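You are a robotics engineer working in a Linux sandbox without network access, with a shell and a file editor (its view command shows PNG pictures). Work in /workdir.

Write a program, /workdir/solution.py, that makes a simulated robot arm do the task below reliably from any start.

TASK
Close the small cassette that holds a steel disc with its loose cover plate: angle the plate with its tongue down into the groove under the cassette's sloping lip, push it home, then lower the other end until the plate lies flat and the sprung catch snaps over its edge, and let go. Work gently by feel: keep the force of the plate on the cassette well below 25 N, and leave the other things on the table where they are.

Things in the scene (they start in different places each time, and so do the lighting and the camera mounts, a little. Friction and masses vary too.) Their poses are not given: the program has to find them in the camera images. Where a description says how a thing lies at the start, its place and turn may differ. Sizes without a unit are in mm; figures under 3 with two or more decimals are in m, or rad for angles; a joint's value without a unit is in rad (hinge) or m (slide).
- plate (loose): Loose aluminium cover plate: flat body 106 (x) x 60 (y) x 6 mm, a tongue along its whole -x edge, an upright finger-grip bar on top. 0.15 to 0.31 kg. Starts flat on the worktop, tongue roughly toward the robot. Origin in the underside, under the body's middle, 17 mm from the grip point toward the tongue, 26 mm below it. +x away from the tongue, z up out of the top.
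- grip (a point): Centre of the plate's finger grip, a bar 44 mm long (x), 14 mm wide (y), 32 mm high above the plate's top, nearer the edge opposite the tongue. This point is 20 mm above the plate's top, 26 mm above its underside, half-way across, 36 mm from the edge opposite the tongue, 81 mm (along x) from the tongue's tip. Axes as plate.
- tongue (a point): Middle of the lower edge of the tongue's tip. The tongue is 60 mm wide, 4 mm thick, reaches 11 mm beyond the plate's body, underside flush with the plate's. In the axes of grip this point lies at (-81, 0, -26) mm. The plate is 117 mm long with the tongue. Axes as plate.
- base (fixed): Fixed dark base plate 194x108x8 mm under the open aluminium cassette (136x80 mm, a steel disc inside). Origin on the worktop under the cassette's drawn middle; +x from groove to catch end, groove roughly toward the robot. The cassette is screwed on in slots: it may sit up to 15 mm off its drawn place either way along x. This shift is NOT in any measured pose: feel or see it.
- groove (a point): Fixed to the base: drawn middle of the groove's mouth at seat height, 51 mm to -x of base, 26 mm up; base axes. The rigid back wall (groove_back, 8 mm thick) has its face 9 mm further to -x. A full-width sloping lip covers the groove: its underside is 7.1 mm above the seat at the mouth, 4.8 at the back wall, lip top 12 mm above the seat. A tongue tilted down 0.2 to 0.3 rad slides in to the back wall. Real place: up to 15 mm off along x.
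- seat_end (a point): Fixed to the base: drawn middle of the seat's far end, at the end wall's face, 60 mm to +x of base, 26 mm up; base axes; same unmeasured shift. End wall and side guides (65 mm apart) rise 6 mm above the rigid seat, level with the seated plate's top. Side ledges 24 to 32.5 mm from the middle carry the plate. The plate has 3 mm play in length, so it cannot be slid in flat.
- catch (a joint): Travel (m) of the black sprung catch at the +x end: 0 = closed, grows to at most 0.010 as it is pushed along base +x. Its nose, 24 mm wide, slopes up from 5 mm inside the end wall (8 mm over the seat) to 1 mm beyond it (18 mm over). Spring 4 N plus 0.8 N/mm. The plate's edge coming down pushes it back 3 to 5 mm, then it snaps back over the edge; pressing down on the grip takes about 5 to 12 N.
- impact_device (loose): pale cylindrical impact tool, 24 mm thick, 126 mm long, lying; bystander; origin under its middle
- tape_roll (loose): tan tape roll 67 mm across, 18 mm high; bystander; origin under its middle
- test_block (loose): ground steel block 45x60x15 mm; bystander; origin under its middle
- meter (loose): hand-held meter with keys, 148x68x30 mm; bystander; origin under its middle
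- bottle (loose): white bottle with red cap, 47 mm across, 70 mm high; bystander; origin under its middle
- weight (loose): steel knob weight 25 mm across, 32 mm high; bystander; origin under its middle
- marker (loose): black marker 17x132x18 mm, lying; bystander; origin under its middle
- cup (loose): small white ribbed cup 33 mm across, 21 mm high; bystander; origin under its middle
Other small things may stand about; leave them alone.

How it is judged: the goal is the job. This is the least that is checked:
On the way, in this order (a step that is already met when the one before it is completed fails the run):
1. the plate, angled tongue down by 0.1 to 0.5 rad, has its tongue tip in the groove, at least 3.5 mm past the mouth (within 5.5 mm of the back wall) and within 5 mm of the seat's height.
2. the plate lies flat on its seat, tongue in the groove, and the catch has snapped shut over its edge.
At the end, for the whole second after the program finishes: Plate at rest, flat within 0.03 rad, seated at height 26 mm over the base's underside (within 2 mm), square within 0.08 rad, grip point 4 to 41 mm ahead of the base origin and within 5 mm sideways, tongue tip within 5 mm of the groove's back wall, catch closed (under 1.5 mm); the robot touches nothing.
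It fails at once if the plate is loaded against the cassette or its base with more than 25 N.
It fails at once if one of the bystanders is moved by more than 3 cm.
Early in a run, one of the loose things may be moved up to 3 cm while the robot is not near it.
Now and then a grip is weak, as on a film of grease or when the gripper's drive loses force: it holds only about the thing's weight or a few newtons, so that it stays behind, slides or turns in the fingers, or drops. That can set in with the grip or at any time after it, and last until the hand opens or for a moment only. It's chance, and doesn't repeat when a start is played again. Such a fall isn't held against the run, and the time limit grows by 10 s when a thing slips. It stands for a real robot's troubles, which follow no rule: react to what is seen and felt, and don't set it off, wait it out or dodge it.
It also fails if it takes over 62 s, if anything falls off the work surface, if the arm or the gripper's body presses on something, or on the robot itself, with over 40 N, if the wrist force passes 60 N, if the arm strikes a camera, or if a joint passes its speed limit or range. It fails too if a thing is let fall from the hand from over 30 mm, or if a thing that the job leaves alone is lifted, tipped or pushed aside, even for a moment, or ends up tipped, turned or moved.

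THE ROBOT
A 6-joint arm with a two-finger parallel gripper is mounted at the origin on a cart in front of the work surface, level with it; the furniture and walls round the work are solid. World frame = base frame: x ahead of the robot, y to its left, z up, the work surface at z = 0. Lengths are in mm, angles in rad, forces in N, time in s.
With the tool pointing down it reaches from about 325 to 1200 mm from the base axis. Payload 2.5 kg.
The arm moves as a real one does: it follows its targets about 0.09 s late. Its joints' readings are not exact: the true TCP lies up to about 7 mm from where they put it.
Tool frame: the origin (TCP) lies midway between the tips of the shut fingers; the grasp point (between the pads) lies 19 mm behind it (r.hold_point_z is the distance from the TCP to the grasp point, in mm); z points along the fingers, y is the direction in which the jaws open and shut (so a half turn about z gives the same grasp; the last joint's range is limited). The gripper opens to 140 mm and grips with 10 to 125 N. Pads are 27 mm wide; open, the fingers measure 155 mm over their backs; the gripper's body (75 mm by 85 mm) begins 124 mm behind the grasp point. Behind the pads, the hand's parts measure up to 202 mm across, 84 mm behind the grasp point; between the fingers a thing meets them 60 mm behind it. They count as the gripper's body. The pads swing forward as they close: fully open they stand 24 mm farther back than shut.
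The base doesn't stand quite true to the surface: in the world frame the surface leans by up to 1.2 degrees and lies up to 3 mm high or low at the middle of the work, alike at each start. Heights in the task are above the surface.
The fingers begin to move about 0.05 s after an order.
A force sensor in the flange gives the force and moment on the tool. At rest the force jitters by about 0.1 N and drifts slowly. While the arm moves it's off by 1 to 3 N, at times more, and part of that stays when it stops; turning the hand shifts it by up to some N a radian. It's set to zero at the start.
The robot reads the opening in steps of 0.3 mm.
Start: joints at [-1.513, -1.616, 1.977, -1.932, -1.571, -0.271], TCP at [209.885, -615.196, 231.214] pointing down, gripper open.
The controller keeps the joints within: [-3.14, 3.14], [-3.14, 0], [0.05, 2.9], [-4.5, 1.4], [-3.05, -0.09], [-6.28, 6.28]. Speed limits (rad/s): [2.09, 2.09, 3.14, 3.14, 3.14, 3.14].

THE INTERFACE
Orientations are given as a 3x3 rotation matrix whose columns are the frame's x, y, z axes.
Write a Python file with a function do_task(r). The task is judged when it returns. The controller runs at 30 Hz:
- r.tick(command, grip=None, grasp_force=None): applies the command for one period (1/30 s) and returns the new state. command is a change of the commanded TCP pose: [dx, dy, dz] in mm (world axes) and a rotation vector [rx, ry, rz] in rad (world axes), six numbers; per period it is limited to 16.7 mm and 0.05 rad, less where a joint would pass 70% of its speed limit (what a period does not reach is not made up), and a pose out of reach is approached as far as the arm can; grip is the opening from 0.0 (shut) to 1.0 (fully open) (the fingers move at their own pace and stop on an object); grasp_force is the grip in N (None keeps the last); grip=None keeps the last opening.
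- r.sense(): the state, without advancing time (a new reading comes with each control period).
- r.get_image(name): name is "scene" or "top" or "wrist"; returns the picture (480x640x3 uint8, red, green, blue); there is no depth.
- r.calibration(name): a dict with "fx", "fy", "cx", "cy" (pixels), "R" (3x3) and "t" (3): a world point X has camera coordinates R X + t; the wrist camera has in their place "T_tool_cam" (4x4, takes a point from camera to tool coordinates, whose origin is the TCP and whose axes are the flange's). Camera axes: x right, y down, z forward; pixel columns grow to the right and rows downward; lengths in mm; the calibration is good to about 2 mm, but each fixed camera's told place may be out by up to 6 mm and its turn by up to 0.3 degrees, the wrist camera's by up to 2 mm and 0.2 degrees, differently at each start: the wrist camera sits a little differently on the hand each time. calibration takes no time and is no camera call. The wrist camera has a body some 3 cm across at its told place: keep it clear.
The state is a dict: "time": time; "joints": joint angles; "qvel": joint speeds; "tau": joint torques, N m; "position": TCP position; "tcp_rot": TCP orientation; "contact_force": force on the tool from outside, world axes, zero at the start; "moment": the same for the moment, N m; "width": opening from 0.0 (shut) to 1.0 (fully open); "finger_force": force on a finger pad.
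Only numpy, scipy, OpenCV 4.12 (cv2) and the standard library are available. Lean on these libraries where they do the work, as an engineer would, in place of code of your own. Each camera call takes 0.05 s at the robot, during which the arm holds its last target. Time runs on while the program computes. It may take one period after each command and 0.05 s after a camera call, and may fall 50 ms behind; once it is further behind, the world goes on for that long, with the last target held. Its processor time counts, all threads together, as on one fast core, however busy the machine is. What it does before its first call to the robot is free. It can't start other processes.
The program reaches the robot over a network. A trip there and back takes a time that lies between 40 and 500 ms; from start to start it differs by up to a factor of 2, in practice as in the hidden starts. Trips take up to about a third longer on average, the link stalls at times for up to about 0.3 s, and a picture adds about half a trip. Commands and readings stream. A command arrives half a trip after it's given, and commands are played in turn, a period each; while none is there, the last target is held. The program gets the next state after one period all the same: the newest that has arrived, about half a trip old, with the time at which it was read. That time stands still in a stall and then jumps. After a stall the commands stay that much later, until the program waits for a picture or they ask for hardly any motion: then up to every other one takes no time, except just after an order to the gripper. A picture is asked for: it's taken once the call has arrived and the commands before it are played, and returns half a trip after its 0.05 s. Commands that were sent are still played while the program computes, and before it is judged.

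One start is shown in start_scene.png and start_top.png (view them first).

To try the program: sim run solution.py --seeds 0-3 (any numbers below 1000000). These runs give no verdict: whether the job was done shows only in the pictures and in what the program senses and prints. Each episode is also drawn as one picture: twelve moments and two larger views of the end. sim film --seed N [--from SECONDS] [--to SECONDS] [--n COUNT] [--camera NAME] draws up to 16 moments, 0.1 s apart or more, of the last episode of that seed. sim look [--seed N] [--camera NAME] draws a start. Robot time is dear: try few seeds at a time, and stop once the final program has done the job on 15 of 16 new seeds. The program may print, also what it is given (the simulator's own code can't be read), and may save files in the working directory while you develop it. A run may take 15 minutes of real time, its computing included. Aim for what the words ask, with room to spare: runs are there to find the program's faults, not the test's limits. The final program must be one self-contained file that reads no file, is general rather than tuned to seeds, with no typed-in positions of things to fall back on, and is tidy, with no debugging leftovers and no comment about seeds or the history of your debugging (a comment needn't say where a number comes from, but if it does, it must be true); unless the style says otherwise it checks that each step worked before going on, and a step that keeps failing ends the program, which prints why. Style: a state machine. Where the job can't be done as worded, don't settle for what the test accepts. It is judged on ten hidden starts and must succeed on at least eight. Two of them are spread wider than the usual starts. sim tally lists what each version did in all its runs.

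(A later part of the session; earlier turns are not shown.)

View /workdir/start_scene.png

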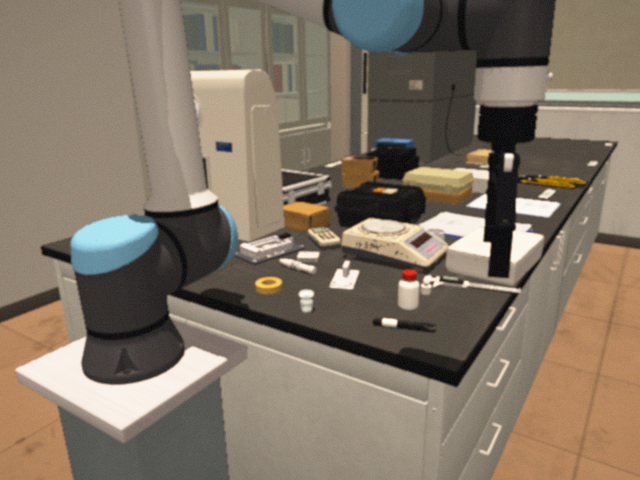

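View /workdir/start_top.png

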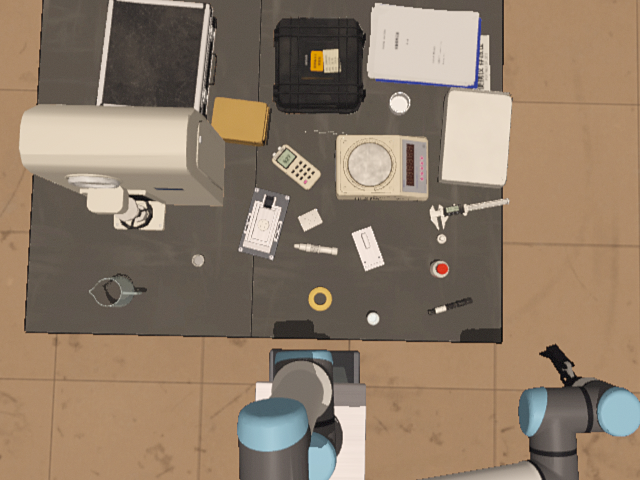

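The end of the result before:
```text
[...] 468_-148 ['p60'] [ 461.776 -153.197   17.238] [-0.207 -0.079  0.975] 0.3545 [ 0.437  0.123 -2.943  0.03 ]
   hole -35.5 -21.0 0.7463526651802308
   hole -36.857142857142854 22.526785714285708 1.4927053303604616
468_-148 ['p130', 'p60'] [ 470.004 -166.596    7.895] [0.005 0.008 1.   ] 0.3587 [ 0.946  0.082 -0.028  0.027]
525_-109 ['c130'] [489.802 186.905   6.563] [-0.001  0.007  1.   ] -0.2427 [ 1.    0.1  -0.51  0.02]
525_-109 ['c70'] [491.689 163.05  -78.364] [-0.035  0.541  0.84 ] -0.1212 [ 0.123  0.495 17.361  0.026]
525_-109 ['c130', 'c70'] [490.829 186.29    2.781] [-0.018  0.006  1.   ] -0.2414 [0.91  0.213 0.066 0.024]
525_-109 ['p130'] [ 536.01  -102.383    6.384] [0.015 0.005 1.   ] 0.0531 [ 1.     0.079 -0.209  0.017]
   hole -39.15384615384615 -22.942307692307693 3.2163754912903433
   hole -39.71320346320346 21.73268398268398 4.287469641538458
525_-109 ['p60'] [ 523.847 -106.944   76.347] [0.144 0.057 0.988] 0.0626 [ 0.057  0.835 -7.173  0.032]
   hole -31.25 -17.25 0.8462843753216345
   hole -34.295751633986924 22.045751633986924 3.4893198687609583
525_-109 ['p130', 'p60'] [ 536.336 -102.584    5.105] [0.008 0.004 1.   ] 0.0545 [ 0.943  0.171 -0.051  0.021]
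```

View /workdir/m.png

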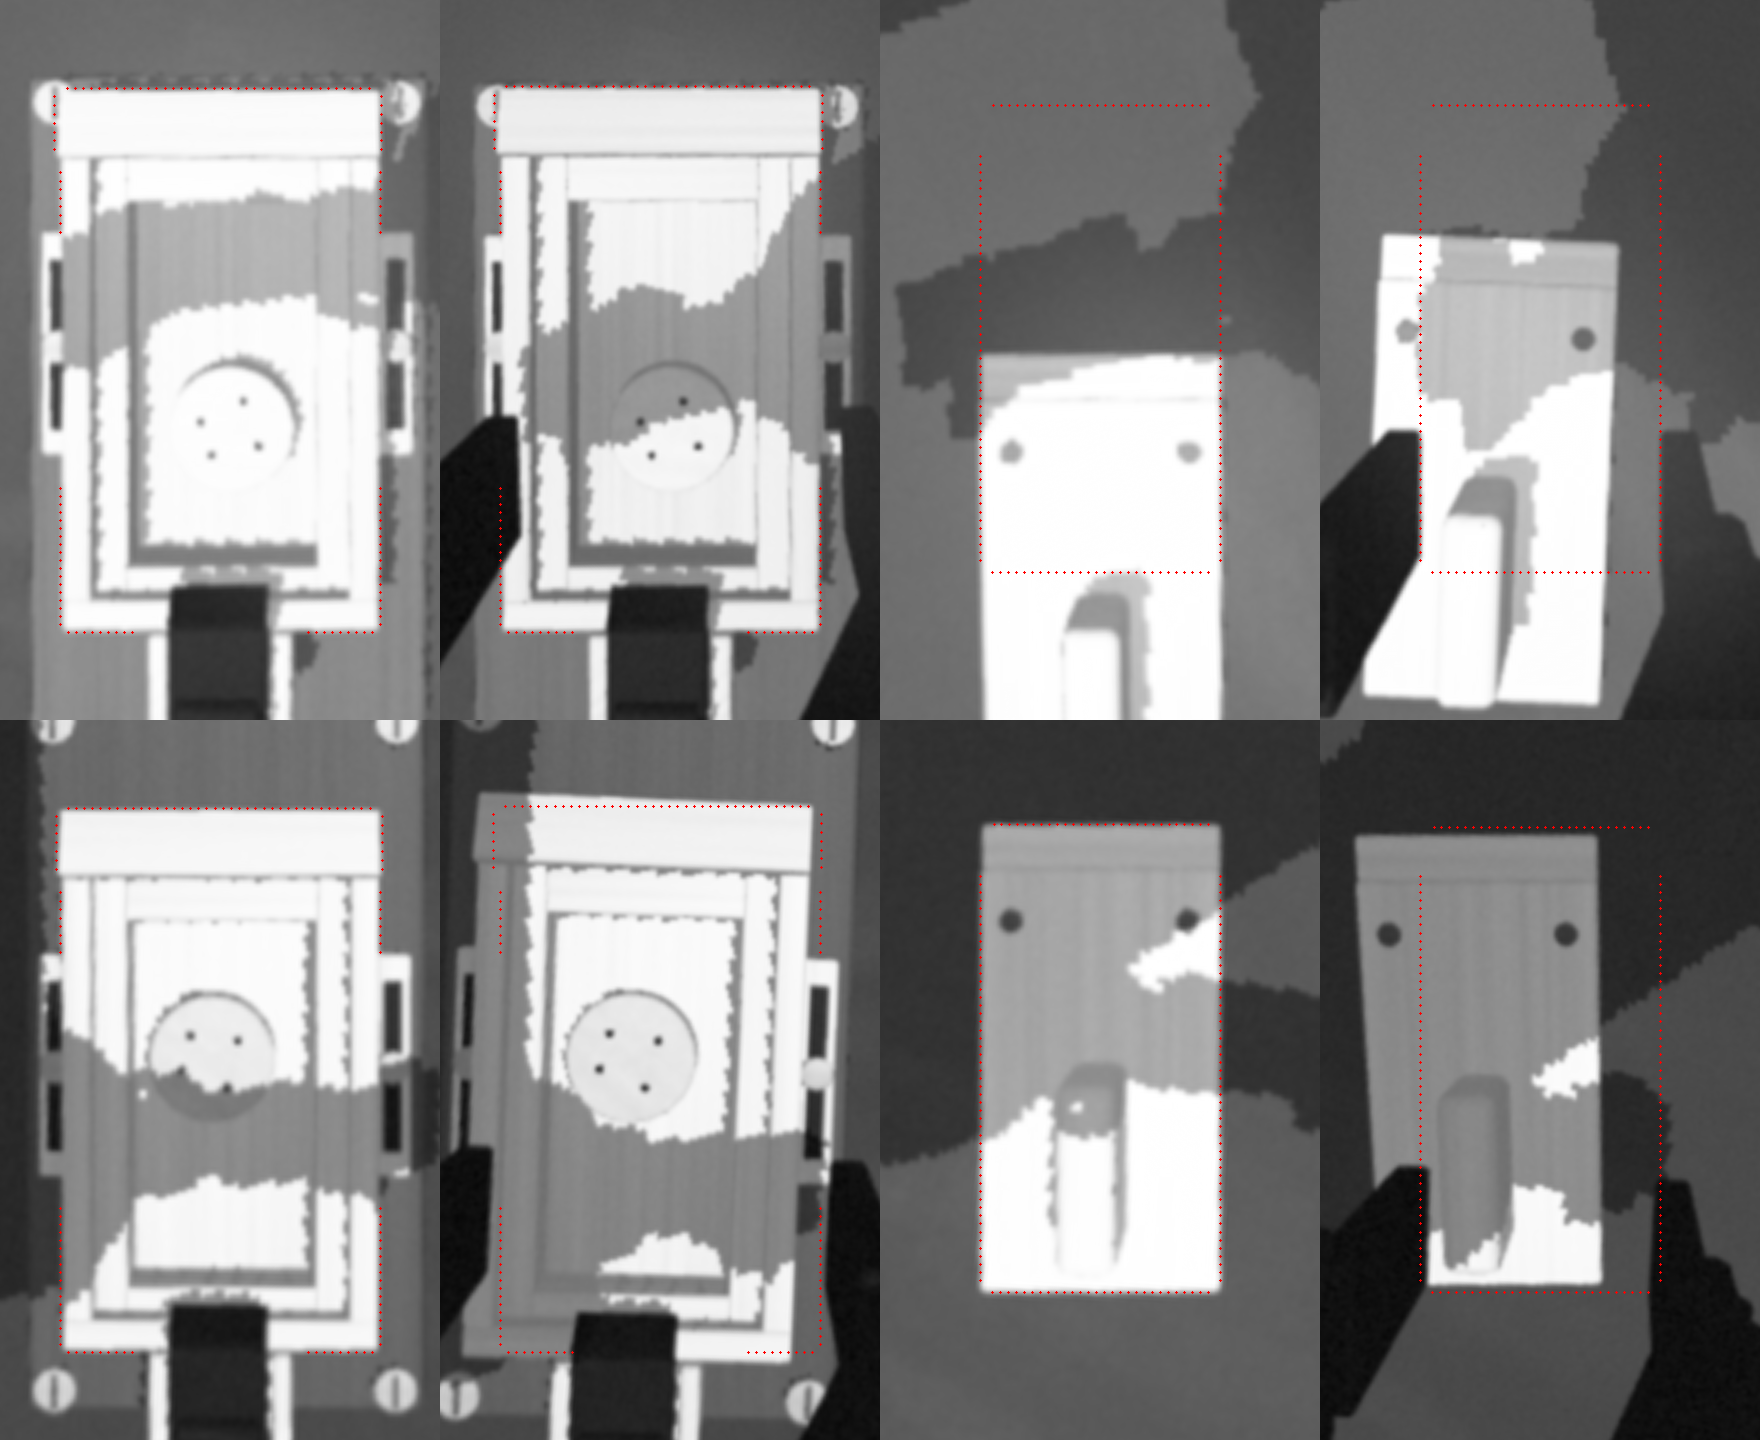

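```bash
cd /workdir; cat > lib2.py <<'E'

def search(view, look, centre, half_size, yaws, cell):
    height, half, patches = look
    n = int(np.hypot(*half) / cell) + 1
    size = (2 * np.asarray(half_size) / cell).astype(int) + 2 * n + 1
    corner = np.asarray(centre[:2]) - half_size - n * cell
    grid = np.array([[cell, 0, corner[0]], [0, cell, corner[1]], [0, 0, height], [0, 0, 1]])
    flat = np.log(10 + cv2.warpPerspective(view.grey, view.P @ grid, tuple(size), flags=cv2.INTER_LINEAR | cv2.WARP_INVERSE_MAP, borderMode=cv2.BORDER_REPLICATE))
    u, v = np.meshgrid(*[np.arange(-n, n + 1) * cell] * 2)
    best = (-1, None)
    for yaw in yaws:
        x, y = u * np.cos(yaw) + v * np.sin(yaw), v * np.cos(yaw) - u * np.sin(yaw)
        template = np.zeros_like(x)
        for x0, x1, half_width, shade in patches:
            cover = np.clip(np.minimum(np.minimum(x - x0, x1 - x), half_width - abs(y)) / cell + 0.5, 0, 1)
            template += (shade - template) * cover
        mask = ((abs(x) < half[0]) & (abs(y) < half[1])).astype(np.float32)
        score = cv2.matchTemplate(flat, template.astype(np.float32), cv2.TM_CCOEFF_NORMED, mask=mask)
        _, top, _, cellxy = cv2.minMaxLoc(np.nan_to_num(score, nan=0, posinf=0, neginf=0))
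        if top > best[0]:
            best = (top, pose((*(corner + (np.array(cellxy) + n) * cell), 0), (0, 0, yaw)))
    return best
PL=(6,(76,44),[(-64,53,30,1)])
CA=(32,(95,58),[(-97,97,54,.3),(-68,68,40,1),(55,85,12,-.3)])
def yaw_of(T): return np.arctan2(T[1,0],T[0,0])
DOWN=pose(rotvec=(0,np.pi,0))
E
cat > probe_body.py <<'E'
import pickle
np.set_printoptions(precision=3,suppress=True,linewidth=200)
def tcp(s):
    T=np.eye(4);T[:3,:3]=s['tcp_rot'];T[:3,3]=s['position'];return T
def do_task(r):
    st={'T':tcp(r.sense())}; log=[]; data=[]
    def step(T,**k):
        s=r.tick(np.r_[T[:3,3]-st['T'][:3,3],rotvec(T@inv(st['T']))],**k); st['T']=T; log.append((T,s)); return s
    im=r.get_image('top'); cal=r.calibration('top'); C=np.eye(4); C[:3,:3]=cal['R'];C[:3,3]=cal['t']
    v=View(im,cal,inv(C)); yaws=np.arange(-.9,.91,.15)
    sp,Tp=search(v,PL,(520,0),(190,520),yaws,4); sc,Tc=search(v,CA,(520,0),(190,520),yaws,4)
    tag=f'{Tp[0,3]:.0f}_{Tp[1,3]:.0f}'; print(tag,sp,sc,r.sense()['time'])
    wc=r.calibration('wrist')
    def move(T,v=350,w=1.0,**k):
        T0=st['T']; rv=rotvec(T@inv(T0)); d=T[:3,3]-T0[:3,3]
        n=int(30*max(1.5*np.linalg.norm(d)/v,1.5*np.linalg.norm(rv)/w,.4))
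        u=np.linspace(0,1,n+1)[1:]; u=3*u*u-2*u**3
        for a in u:
            X=pose(rotvec=rv*a)@T0; X[:3,3]=T0[:3,3]+a*d; step(X,**k)
        for i in range(10): step(T)
    def snap(n):
        im=r.get_image('wrist'); s=r.sense(); data.append((n,im,s)); cv2.imwrite(f'd/{tag}_{n}.png',im[:,:,::-1]); return View(im,wc,tcp(s)@wc['T_tool_cam'])
    def first(v,look,model,T):
        sc,T=search(v,look,T[:3,3],(50,50),yaw_of(T)+np.arange(-.2,.21,.05),2)
        T[2,3]=4
        T=fit([v],T,model,reaches=(8,4,2))[0]; return T
    move(Tc@pose((0,0,130))@DOWN); vs=[snap('c0')]; Tc=first(vs[0],CA,CASS,Tc)
    for i,(p,rv) in enumerate((((20,-18,70),(0,0,0)),((-50,-18,70),(0,0,0)),((80,-18,80),(0,0,0)),((20,-60,80),(0,0,0)),((20,30,80),(0,0,0)),((10,0,80),(0,-.25,0)))):
        move(Tc@pose(p,rv)@DOWN); vs.append(snap(f'c{i+1}'))
    Tc,*q=fit(vs[:4],Tc,CASS,reaches=(6,3,2)); print('cass',Tc[:3,3],Tc[:3,2],q)
    move(Tp@pose((0,0,130))@DOWN); vs=[snap('p0')]; Tp=first(vs[0],PL,PLATE,Tp)
    for i,p in enumerate(((-40,-18,80),(70,-18,70),(17,0,50))):
        move(Tp@pose(p)@DOWN); vs.append(snap(f'p{i+1}'))
    Tp,*q=fit(vs,Tp,PLATE,reaches=(6,3,2)); print('plate',Tp[:3,3],Tp[:3,2],q)
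    move(Tp@pose((17,0,30))@DOWN,grip=.25)
    for i in range(15): step(st['T'])
    def guarded(d,v,lim,n):
        for i in range(10): s=step(st['T'])
        f0=s['contact_force']; i0=len(log)
        for i in range(n):
            s=step(pose(np.array(d)*v/30)@st['T'])
            if np.linalg.norm(s['contact_force']-f0)>lim: break
        for i in range(12): s=step(st['T'])
        return i0,f0
    move(Tp@pose((17,0,14))@DOWN)
    i0,f0=guarded((0,0,-1),4,5,130)
    for T,s in log[-24:]: print(round(s['time'],2),(inv(Tp)@T)[:3,3],(inv(Tp)@tcp(s))[:3,3],s['contact_force']-f0)
    move(Tp@pose((17,0,11))@DOWN)
    for i in range(25):
        s=step(st['T'],grip=0,grasp_force=25)
        if i%2: print(s['width']*140,s['finger_force'],s['contact_force']-f0)
    snap('h0')
    H=inv(st['T'])@Tp
    move(pose((0,0,85))@st['T']); snap('h1'); print(r.sense()['contact_force']-f0)
    def tongue(x,z,a): return Tc@pose((x,0,26+z),(0,-a,0))@pose((64,0,0))@inv(H)
    move(tongue(-42,60,.25)); snap('h2')
    move(tongue(-42,8,.25)); snap('h3')
    i0,f0=guarded((0,0,-1),3,6,160)
    tip=lambda T:apply(inv(Tc)@T@H,(-64,0,0))-(0,0,26)
    for T,s in log[-36:]: print(round(s['time'],2),tip(T),tip(tcp(s)),(s['contact_force']-f0)@Tc[:3,:3])
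    snap('h4')
    move(pose((0,0,.6))@st['T'])
    i0,f1=guarded(-Tc[:3,0],4,7,200)
    for T,s in log[i0:-30:5]+log[-30:]: print(round(s['time'],2),tip(T),tip(tcp(s)),(s['contact_force']-f0)@Tc[:3,:3])
    snap('h5')
    move(pose(Tc[:3,0]*.6)@st['T'])
    x,_,z=tip(st['T']); i0=len(log)
    for a in np.arange(.25,-.02,-.002):
        s=step(tongue(x,z,a))
        if np.linalg.norm(s['contact_force']-f0)>17: break
    for i in range(10): step(st['T'])
    for T,s in log[i0::3]: print(round(s['time'],2),rotvec(inv(Tc)@tcp(s)@H),(s['contact_force']-f0)@Tc[:3,:3])
    snap('h6')
    for i in range(15): step(st['T'],grip=.3)
    snap('h7')
    move(pose((0,0,60))@st['T'],grip=1); snap('h8')
    pickle.dump((data,wc,Tp,Tc,log),open(f'd/{tag}.pkl','wb'))
E
cat vis.py lib2.py probe_body.py > probe.py; rm d/4* d/5*; sim run probe.py --seeds 1
```

```text
seed 1: ran (47.28 s, 0.36 s of it while the program computed)
  peaks (forces smoothed over 0.04 s; joint_speed as a share of its limit): {'wrist_N': 38.22, 'joint_speed': 0.5}
  printed:
    454_288 0.9700261354446411 0.9067625999450684 0.275
    cass [ 424.053 -187.37     6.654] [-0.014 -0.002  1.   ] [np.float64(0.7807377049180327), np.float64(0.2316414874399029), np.float64(0.16055953525482333)]
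    plate [484.262 265.607   4.671] [-0.002  0.016  1.   ] [np.float64(0.814873417721519), np.float64(0.24195966915050357), np.float64(-0.20577396444986049)]
    17.62 [16.975  0.099  7.734] [16.976  0.092  8.358] [-0.33   0.401  0.636]
    17.65 [16.975  0.102  7.601] [16.973  0.09   8.264] [-0.218  0.067  0.315]
    17.68 [16.974  0.104  7.468] [16.971  0.089  8.156] [-0.476  0.289  0.254]
    17.73 [16.973  0.106  7.334] [16.975  0.096  7.981] [0.008 0.345 0.571]
    17.76 [16.973  0.108  7.201] [16.977  0.099  7.886] [0.039 0.497 0.445]
    17.79 [16.972  0.11   7.068] [16.978  0.101  7.757] [0.068 0.42  0.415]
    17.82 [16.972  0.112  6.934] [16.974  0.1    7.624] [-0.07   0.518  0.404]
    17.86 [16.971  0.114  6.801] [16.974  0.104  7.49 ] [0.204 0.602 0.626]
    17.89 [16.971  0.116  6.668] [16.977  0.11   7.36 ] [-0.13   0.428  0.887]
    17.93 [16.97   0.118  6.534] [16.972  0.111  7.19 ] [-0.276  0.875  1.386]
    17.96 [16.97   0.121  6.401] [16.998  0.127  7.117] [-1.235  0.49   3.415]
    17.99 [16.969  0.123  6.268] [17.045  0.159  7.045] [-2.32   0.08   6.968]
    18.02 [16.969  0.123  6.268] [17.139  0.195  7.006] [-2.409 -0.122  8.963]
    18.05 [16.969  0.123  6.268] [17.212  0.227  6.979] [-2.812 -0.181 10.522]
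    18.09 [16.969  0.123  6.268] [17.33   0.274  6.927] [-3.075 -0.86  13.075]
    18.12 [16.969  0.123  6.268] [17.432  0.315  6.899] [-3.607 -0.706 14.716]
    18.16 [16.969  0.123  6.268] [17.513  0.342  6.892] [-3.749 -1.063 14.879]
    18.19 [16.969  0.123  6.268] [17.557  0.357  6.893] [-3.718 -0.904 15.085]
    18.23 [16.969  0.123  6.268] [17.575  0.362  6.894] [-3.789 -0.822 14.84 ]
    18.27 [16.969  0.123  6.268] [17.583  0.366  6.898] [-3.599 -0.849 14.512]
    18.29 [16.969  0.123  6.268] [17.583  0.363  6.896] [-3.733 -1.001 14.551]
    18.33 [16.969  0.123  6.268] [17.586  0.366  6.898] [-3.614 -0.911 14.341]
    18.36 [16.969  0.123  6.268] [17.585  0.366  6.899] [-3.742 -0.573 14.391]
    18.39 [16.969  0.123  6.268] [17.586  0.368  6.9  ] [-3.344 -0.944 14.11 ]
    35.099999999999994 0.0 [ 0.002 -0.138  0.123]
    32.669999999999995 0.0 [-0.097 -0.546 -0.156]
    16.74 0.0 [-0.069 -0.21  -0.133]
    12.959999999999997 24.41197156906128 [1.142 0.255 0.857]
    12.959999999999997 24.457279443740845 [1.07  0.163 1.509]
    12.959999999999997 24.45805460214615 [ 0.803 -0.279  1.316]
    12.959999999999997 24.57058846950531 [ 0.63  -0.035  1.605]
    12.959999999999997 24.571291208267212 [0.461 0.018 1.881]
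    12.959999999999997 24.570536613464355 [0.437 0.472 1.486]
    12.959999999999997 24.56999570131302 [0.629 0.367 1.257]
    12.959999999999997 24.569904506206512 [0.81  0.31  1.807]
    12.959999999999997 24.571281373500824 [0.668 0.313 1.06 ]
    [-0.077  0.162 -0.344]
    29.11 [-42.196   0.027  -5.699] [-42.187   0.028  -4.956] [0.166 0.001 0.267]
    29.12 [-42.197   0.027  -5.799] [-42.189   0.032  -5.009] [0.238 0.218 0.304]
    29.16 [-42.199   0.027  -5.899] [-42.189   0.027  -5.106] [0.425 0.128 0.066]
    29.2 [-42.2     0.028  -5.999] [-42.193   0.029  -5.233] [ 0.183 -0.138  0.605]
    29.23 [-42.202   0.028  -6.099] [-42.193   0.029  -5.331] [ 0.192 -0.483  0.307]
    29.27 [-42.203   0.028  -6.199] [-42.195   0.031  -5.433] [-0.107 -0.294  0.426]
    29.3 [-42.204   0.028  -6.299] [-42.198   0.032  -5.535] [-0.069 -0.025  0.166]
    29.32 [-42.206   0.028  -6.398] [-42.198   0.029  -5.607] [-0.298 -0.357 -0.129]
    29.37 [-42.207   0.029  -6.498] [-42.2     0.027  -5.731] [-0.161  0.413  0.358]
    29.4 [-42.209   0.029  -6.598] [-42.202   0.03   -5.832] [-0.154  0.071  0.196]
    29.43 [-42.21    0.029  -6.698] [-42.2    0.03  -5.93] [0.251 0.038 0.287]
    29.47 [-42.212   0.029  -6.798] [-42.202   0.03   -6.032] [-0.047 -0.081  0.261]
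    29.51 [-42.213   0.029  -6.898] [-42.205   0.029  -6.155] [0.149 0.029 0.572]
    29.54 [-42.214   0.03   -6.998] [-42.206   0.031  -6.256] [ 0.122 -0.28   0.625]
    29.57 [-42.216   0.03   -7.098] [-42.208   0.029  -6.33 ] [ 0.113 -0.276  0.545]
    29.6 [-42.217   0.03   -7.198] [-42.208   0.03   -6.43 ] [ 0.092 -0.183  0.788]
    29.63 [-42.219   0.03   -7.298] [-42.21    0.031  -6.533] [ 0.326 -0.484  0.54 ]
    29.67 [-42.22    0.03   -7.398] [-42.21    0.029  -6.629] [0.299 0.016 0.521]
    29.7 [-42.222   0.031  -7.498] [-42.215   0.032  -6.733] [-0.026 -0.068  0.143]
    29.73 [-42.223   0.031  -7.598] [-42.214   0.036  -6.833] [-0.097  0.082  0.307]
    29.77 [-42.225   0.031  -7.698] [-42.217   0.034  -6.934] [-0.2   -0.017  0.294]
    29.8 [-42.226   0.031  -7.798] [-42.218   0.033  -7.032] [-0.192 -0.332  0.41 ]
    29.83 [-42.227   0.031  -7.898] [-42.22    0.034  -7.134] [-0.255 -0.004  0.395]
    29.87 [-42.229   0.032  -7.998] [-42.22    0.036  -7.233] [-0.136 -0.16   0.726]
    29.9 [-42.229   0.032  -7.998] [-42.223   0.033  -7.331] [-0.037 -0.142  0.291]
    29.93 [-42.229   0.032  -7.998] [-42.221   0.03   -7.429] [-0.265 -0.276  0.269]
    29.98 [-42.229   0.032  -7.998] [-42.226   0.039  -7.561] [-0.254 -0.049  0.423]
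    29.99 [-42.229   0.032  -7.998] [-42.227   0.035  -7.607] [-0.131 -0.037  0.364]
    30.04 [-42.229   0.032  -7.998] [-42.227   0.036  -7.757] [ 0.12  -0.304  0.505]
    30.07 [-42.229   0.032  -7.998] [-42.228   0.03   -7.828] [-0.285 -0.296  0.557]
    30.11 [-42.229   0.032  -7.998] [-42.235   0.042  -7.933] [-0.567 -0.294  0.763]
    30.12 [-42.229   0.032  -7.998] [-42.238   0.042  -7.959] [-0.038 -0.163  0.689]
    30.17 [-42.229   0.032  -7.998] [-42.239   0.044  -7.99 ] [-0.066 -0.29   0.442]
    30.2 [-42.229   0.032  -7.998] [-42.238   0.043  -7.999] [-0.391 -0.209  0.225]
    30.23 [-42.229   0.032  -7.998] [-42.234   0.042  -8.001] [-0.155 -0.577  0.59 ]
    30.27 [-42.229   0.032  -7.998] [-42.235   0.041  -8.002] [-0.117 -0.116  0.584]
    31.52 [-42.354   0.03   -7.398] [-42.223   0.036  -7.399] [ 0.07  -0.301  0.989]
    31.68 [-43.02    0.03   -7.398] [-42.464   0.014  -7.396] [-0.034 -0.031  0.207]
    31.85 [-43.687   0.03   -7.398] [-43.101   0.034  -7.398] [-0.197  0.276  0.327]
    32.02 [-44.354   0.03   -7.398] [-43.768   0.036  -7.399] [0.065 0.239 0.133]
    32.18 [-45.02    0.03   -7.398] [-44.433   0.032  -7.395] [ 0.034 -0.04   0.243]
    32.36 [-45.687   0.03   -7.398] [-45.136   0.033  -7.398] [-0.375 -0.005  0.634]
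    32.52 [-46.354   0.03   -7.398] [-45.768   0.035  -7.398] [-0.246  0.091  0.233]
    32.68 [-47.02    0.03   -7.398] [-46.435   0.036  -7.399] [-0.115 -0.104  0.166]
    32.85 [-47.687   0.03   -7.398] [-47.099   0.032  -7.396] [-0.107 -0.252  0.345]
    33.02 [-48.354   0.03   -7.398] [-47.767   0.034  -7.397] [-0.11  -0.421  0.622]
    33.18 [-49.02    0.03   -7.398] [-48.433   0.033  -7.397] [ 0.157 -0.449  0.594]
    33.35 [-49.687   0.03   -7.398] [-49.1     0.039  -7.4  ] [-0.077 -0.149 -0.003]
    33.52 [-50.354   0.03   -7.398] [-49.767   0.036  -7.399] [ 0.069 -0.106  0.073]
    33.68 [-51.02    0.03   -7.398] [-50.434   0.033  -7.397] [ 0.063 -0.536  0.306]
    33.84 [-51.687   0.03   -7.398] [-51.069   0.035  -7.398] [0.047 0.262 0.117]
    34.02 [-52.354   0.03   -7.398] [-51.767   0.036  -7.399] [ 0.052 -0.122 -0.216]
    34.19 [-53.02    0.03   -7.398] [-52.466   0.034  -7.397] [ 0.349 -0.179  0.025]
    34.35 [-53.687   0.03   -7.398] [-53.098   0.038  -7.399] [ 0.447 -0.821  0.102]
    34.51 [-54.354   0.03   -7.398] [-53.734   0.038  -7.401] [ 0.246 -0.245  0.28 ]
    34.68 [-55.02    0.03   -7.398] [-54.432   0.034  -7.396] [ 0.153 -0.239  0.227]
    34.85 [-55.687   0.03   -7.398] [-55.101   0.039  -7.402] [ 0.268 -0.291  0.166]
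    35.02 [-56.354   0.03   -7.398] [-55.767   0.036  -7.4  ] [ 0.409 -0.462  0.314]
    35.18 [-57.02    0.03   -7.398] [-56.431   0.035  -7.398] [-0.013 -0.318  0.322]
    35.35 [-57.687   0.03   -7.398] [-57.096   0.034  -7.397] [ 0.38  -0.311  0.034]
    35.52 [-58.354   0.03   -7.398] [-57.766   0.038  -7.4  ] [-0.154 -0.398  0.127]
    35.68 [-59.02    0.03   -7.398] [-58.43    0.036  -7.399] [-0.146 -0.197  0.555]
    35.85 [-59.687   0.03   -7.398] [-59.1     0.037  -7.4  ] [ 0.324  0.145 -0.037]
    36.02 [-60.354   0.03   -7.398] [-59.766   0.04   -7.402] [ 0.209 -0.112  0.352]
    36.18 [-61.02    0.03   -7.398] [-60.432   0.038  -7.4  ] [-0.002  0.036  0.903]
    36.35 [-61.687   0.03   -7.398] [-61.1     0.036  -7.399] [-0.019 -0.111  0.26 ]
    36.52 [-62.354   0.03   -7.398] [-61.766   0.04   -7.403] [ 0.234 -0.314 -0.392]
    36.68 [-63.02    0.03   -7.398] [-62.43    0.036  -7.398] [-0.063 -0.084  0.405]
    36.85 [-63.687   0.03   -7.398] [-63.098   0.034  -7.397] [ 0.462 -0.251  0.281]
    37.02 [-64.354   0.03   -7.398] [-63.763   0.039  -7.4  ] [ 0.271 -0.596  0.283]
    37.18 [-65.02    0.03   -7.398] [-64.433   0.041  -7.402] [0.228 0.083 0.256]
    37.36 [-65.687   0.03   -7.398] [-65.131   0.038  -7.4  ] [ 0.016 -0.106  0.383]
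    37.52 [-66.354   0.03   -7.398] [-65.764   0.038  -7.399] [ 0.16  -0.261  0.211]
    37.58 [-66.62    0.03   -7.398] [-66.029   0.038  -7.4  ] [ 0.327 -0.159  0.36 ]
    37.62 [-66.754   0.03   -7.398] [-66.163   0.035  -7.399] [ 0.563 -0.06   0.092]
    37.65 [-66.887   0.03   -7.398] [-66.298   0.039  -7.4  ] [ 0.43  -0.409 -0.022]
    37.67 [-67.02    0.03   -7.398] [-66.396   0.038  -7.4  ] [ 0.457 -0.04   0.001]
    37.72 [-67.154   0.03   -7.398] [-66.564   0.039  -7.401] [ 0.601  0.109 -0.214]
    37.75 [-67.287   0.03   -7.398] [-66.698   0.036  -7.399] [ 0.226 -0.389 -0.163]
    37.78 [-67.42    0.03   -7.398] [-66.832   0.038  -7.401] [ 0.581 -0.179  0.593]
    37.81 [-67.554   0.03   -7.398] [-66.932   0.042  -7.403] [ 0.567 -0.044  0.427]
    37.85 [-67.687   0.03   -7.398] [-67.099   0.038  -7.401] [ 0.136 -0.115  0.114]
    37.88 [-67.82    0.03   -7.398] [-67.23    0.042  -7.401] [ 0.575 -0.317  0.236]
    37.92 [-67.954   0.03   -7.398] [-67.396   0.04   -7.401] [0.132 0.155 0.251]
    37.95 [-68.087   0.03   -7.398] [-67.498   0.041  -7.402] [0.244 0.089 0.265]
    37.98 [-68.22    0.03   -7.398] [-67.633   0.037  -7.4  ] [ 0.323 -0.11  -0.117]
    38.02 [-68.354   0.03   -7.398] [-67.763   0.038  -7.401] [ 0.438 -0.273  0.162]
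    38.05 [-68.487   0.03   -7.398] [-67.896   0.039  -7.4  ] [0.776 0.003 0.349]
    38.08 [-68.62    0.03   -7.398] [-68.031   0.038  -7.4  ] [ 0.286 -0.017  0.035]
    38.12 [-68.754   0.03   -7.398] [-68.199   0.038  -7.402] [-0.044 -0.084  0.251]
    38.15 [-68.887   0.03   -7.398] [-68.297   0.039  -7.4  ] [0.663 0.156 0.265]
    38.18 [-68.887   0.03   -7.398] [-68.429   0.039  -7.401] [ 0.609 -0.048 -0.207]
    38.22 [-68.887   0.03   -7.398] [-68.566   0.036  -7.399] [ 0.115 -0.047 -0.02 ]
    38.25 [-68.887   0.03   -7.398] [-68.696   0.04   -7.402] [ 0.563 -0.462  0.285]
    38.28 [-68.887   0.03   -7.398] [-68.792   0.042  -7.403] [ 0.507 -0.417  0.33 ]
    38.32 [-68.887   0.03   -7.398] [-68.844   0.041  -7.401] [-0.036 -0.15   0.09 ]
    38.35 [-68.887   0.03   -7.398] [-68.868   0.035  -7.397] [ 0.579 -0.397  0.078]
    38.38 [-68.887   0.03   -7.398] [-68.88    0.042  -7.403] [ 0.589 -0.082  0.174]
    38.42 [-68.887   0.03   -7.398] [-68.884   0.038  -7.398] [ 0.507 -0.367  0.122]
    38.45 [-68.887   0.03   -7.398] [-68.884   0.033  -7.396] [ 0.415 -0.525  0.282]
    38.48 [-68.887   0.03   -7.398] [-68.885   0.038  -7.4  ] [ 0.823 -0.676  0.084]
    38.52 [-68.887   0.03   -7.398] [-68.885   0.037  -7.399] [ 0.771 -0.52   0.142]
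    38.55 [-68.887   0.03   -7.398] [-68.885   0.036  -7.4  ] [ 0.335 -0.262  0.012]
    39.44 [ 0.   -0.25  0.  ] [ 0.49  -0.268  0.1  ]
    39.56 [-0.   -0.25  0.  ] [-0.259 -0.682  0.464]
    39.64 [ 0.    -0.247 -0.   ] [ 0.126 -0.42   0.314]
    39.74 [ 0.    -0.241 -0.   ] [-0.147 -0.056  0.245]
    39.85 [-0.    -0.235 -0.   ] [-0.164 -0.073  0.01 ]
    39.85 [-0.    -0.235 -0.   ] [-0.164 -0.073  0.01 ]
    40.06 [-0.    -0.226  0.   ] [-0.28  -0.105  0.146]
    40.15 [ 0.    -0.221 -0.   ] [-0.207 -0.012  0.629]
    40.25 [ 0.    -0.215 -0.   ] [0.081 0.085 0.881]
    40.34 [ 0.   -0.21 -0.  ] [-0.128 -0.073  0.647]
    40.46 [ 0.    -0.203 -0.   ] [ 0.037 -0.584  0.73 ]
    40.55 [ 0.    -0.197  0.   ] [-0.052 -0.247  0.659]
    40.65 [ 0.    -0.191  0.   ] [-0.338 -0.102  0.806]
    40.75 [ 0.    -0.185  0.   ] [-0.328 -0.144  0.605]
    40.85 [ 0.    -0.179 -0.   ] [-0.299 -0.032  0.618]
    40.95 [ 0.    -0.173 -0.   ] [-0.495 -0.843  1.068]
    41.05 [ 0.    -0.167  0.   ] [-0.103  0.099  0.977]
    41.14 [ 0.    -0.162 -0.   ] [-0.217 -0.006  1.219]
    41.25 [ 0.    -0.155  0.   ] [0.052 0.061 1.216]
    41.35 [ 0.    -0.149  0.   ] [0.135 0.245 1.596]
    41.46 [ 0.    -0.143 -0.   ] [-0.343 -0.339  1.924]
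    41.46 [ 0.    -0.143 -0.   ] [-0.343 -0.339  1.924]
    41.65 [-0.    -0.132  0.   ] [-0.511 -0.025  0.919]
    41.74 [-0.    -0.126  0.   ] [-0.251 -0.605  1.207]
    41.85 [-0.   -0.12 -0.  ] [-0.111 -0.081  0.914]
    41.95 [ 0.    -0.114 -0.   ] [-0.058 -0.039  1.017]
    42.05 [ 0.    -0.108 -0.   ] [0.26  0.096 1.093]
    42.16 [ 0.    -0.101  0.   ] [-0.124 -0.538  1.114]
    42.25 [ 0.    -0.096 -0.   ] [-0.151 -0.192  0.975]
    42.35 [ 0.   -0.09  0.  ] [ 0.078 -0.199  1.425]
    42.45 [ 0.    -0.084 -0.   ] [-0.077 -0.131  1.574]
    42.55 [ 0.    -0.078  0.   ] [ 0.517 -0.073  1.041]
    42.65 [ 0.    -0.072 -0.   ] [-0.205 -0.315  1.219]
    42.74 [ 0.    -0.066  0.   ] [0.109 0.065 1.404]
    42.86 [ 0.    -0.059 -0.   ] [-0.275 -0.419  1.35 ]
    42.95 [ 0.    -0.054  0.   ] [0.083 0.063 1.218]
    43.05 [ 0.    -0.048 -0.   ] [-0.145 -0.537  1.383]
    43.15 [ 0.    -0.042  0.   ] [-0.19   0.101  1.63 ]
    43.25 [ 0.    -0.036 -0.   ] [0.093 0.297 1.304]
    43.35 [ 0.   -0.03 -0.  ] [ 0.004 -0.261  1.37 ]
    43.44 [ 0.    -0.024 -0.   ] [0.157 0.38  1.307]
    43.56 [ 0.    -0.017  0.   ] [ 0.119 -0.073  1.399]
    43.65 [ 0.    -0.012  0.   ] [ 0.554 -0.431  1.494]
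    43.75 [ 0.    -0.006 -0.   ] [ 0.292 -0.57   1.165]
    43.84 [ 0. -0. -0.] [0.472 0.219 1.203]
    43.96 [ 0.     0.007 -0.   ] [ 0.202 -0.037  1.968]
    44.05 [0.    0.012 0.   ] [ 0.017 -0.057  1.946]
    44.15 [-0.     0.017  0.   ] [0.755 0.075 1.552]
    44.25 [0.    0.018 0.   ] [ 0.493 -0.147  1.43 ]
seed 1 drawn, picture: /workdir/pics/film_5_1.png
1 run
```

View /workdir/pics/film_5_1.png

```bash
cd /workdir; cat > mont.py <<'E'
import cv2,sys,numpy as np
def mont(ims,cols,out='m.png'):
    ims=list(ims)
    while len(ims)%cols: ims.append(ims[0]*0)
    cv2.imwrite(out,np.vstack([np.hstack(ims[i:i+cols]) for i in range(0,len(ims),cols)]))
if __name__=='__main__': mont([cv2.imread(f) for f in sys.argv[1:]],3)
E
python3 mont.py d/454_288_{p0,p1,p3,h0,h1,h2,h3,h6,h8}.png
```

View /workdir/m.png

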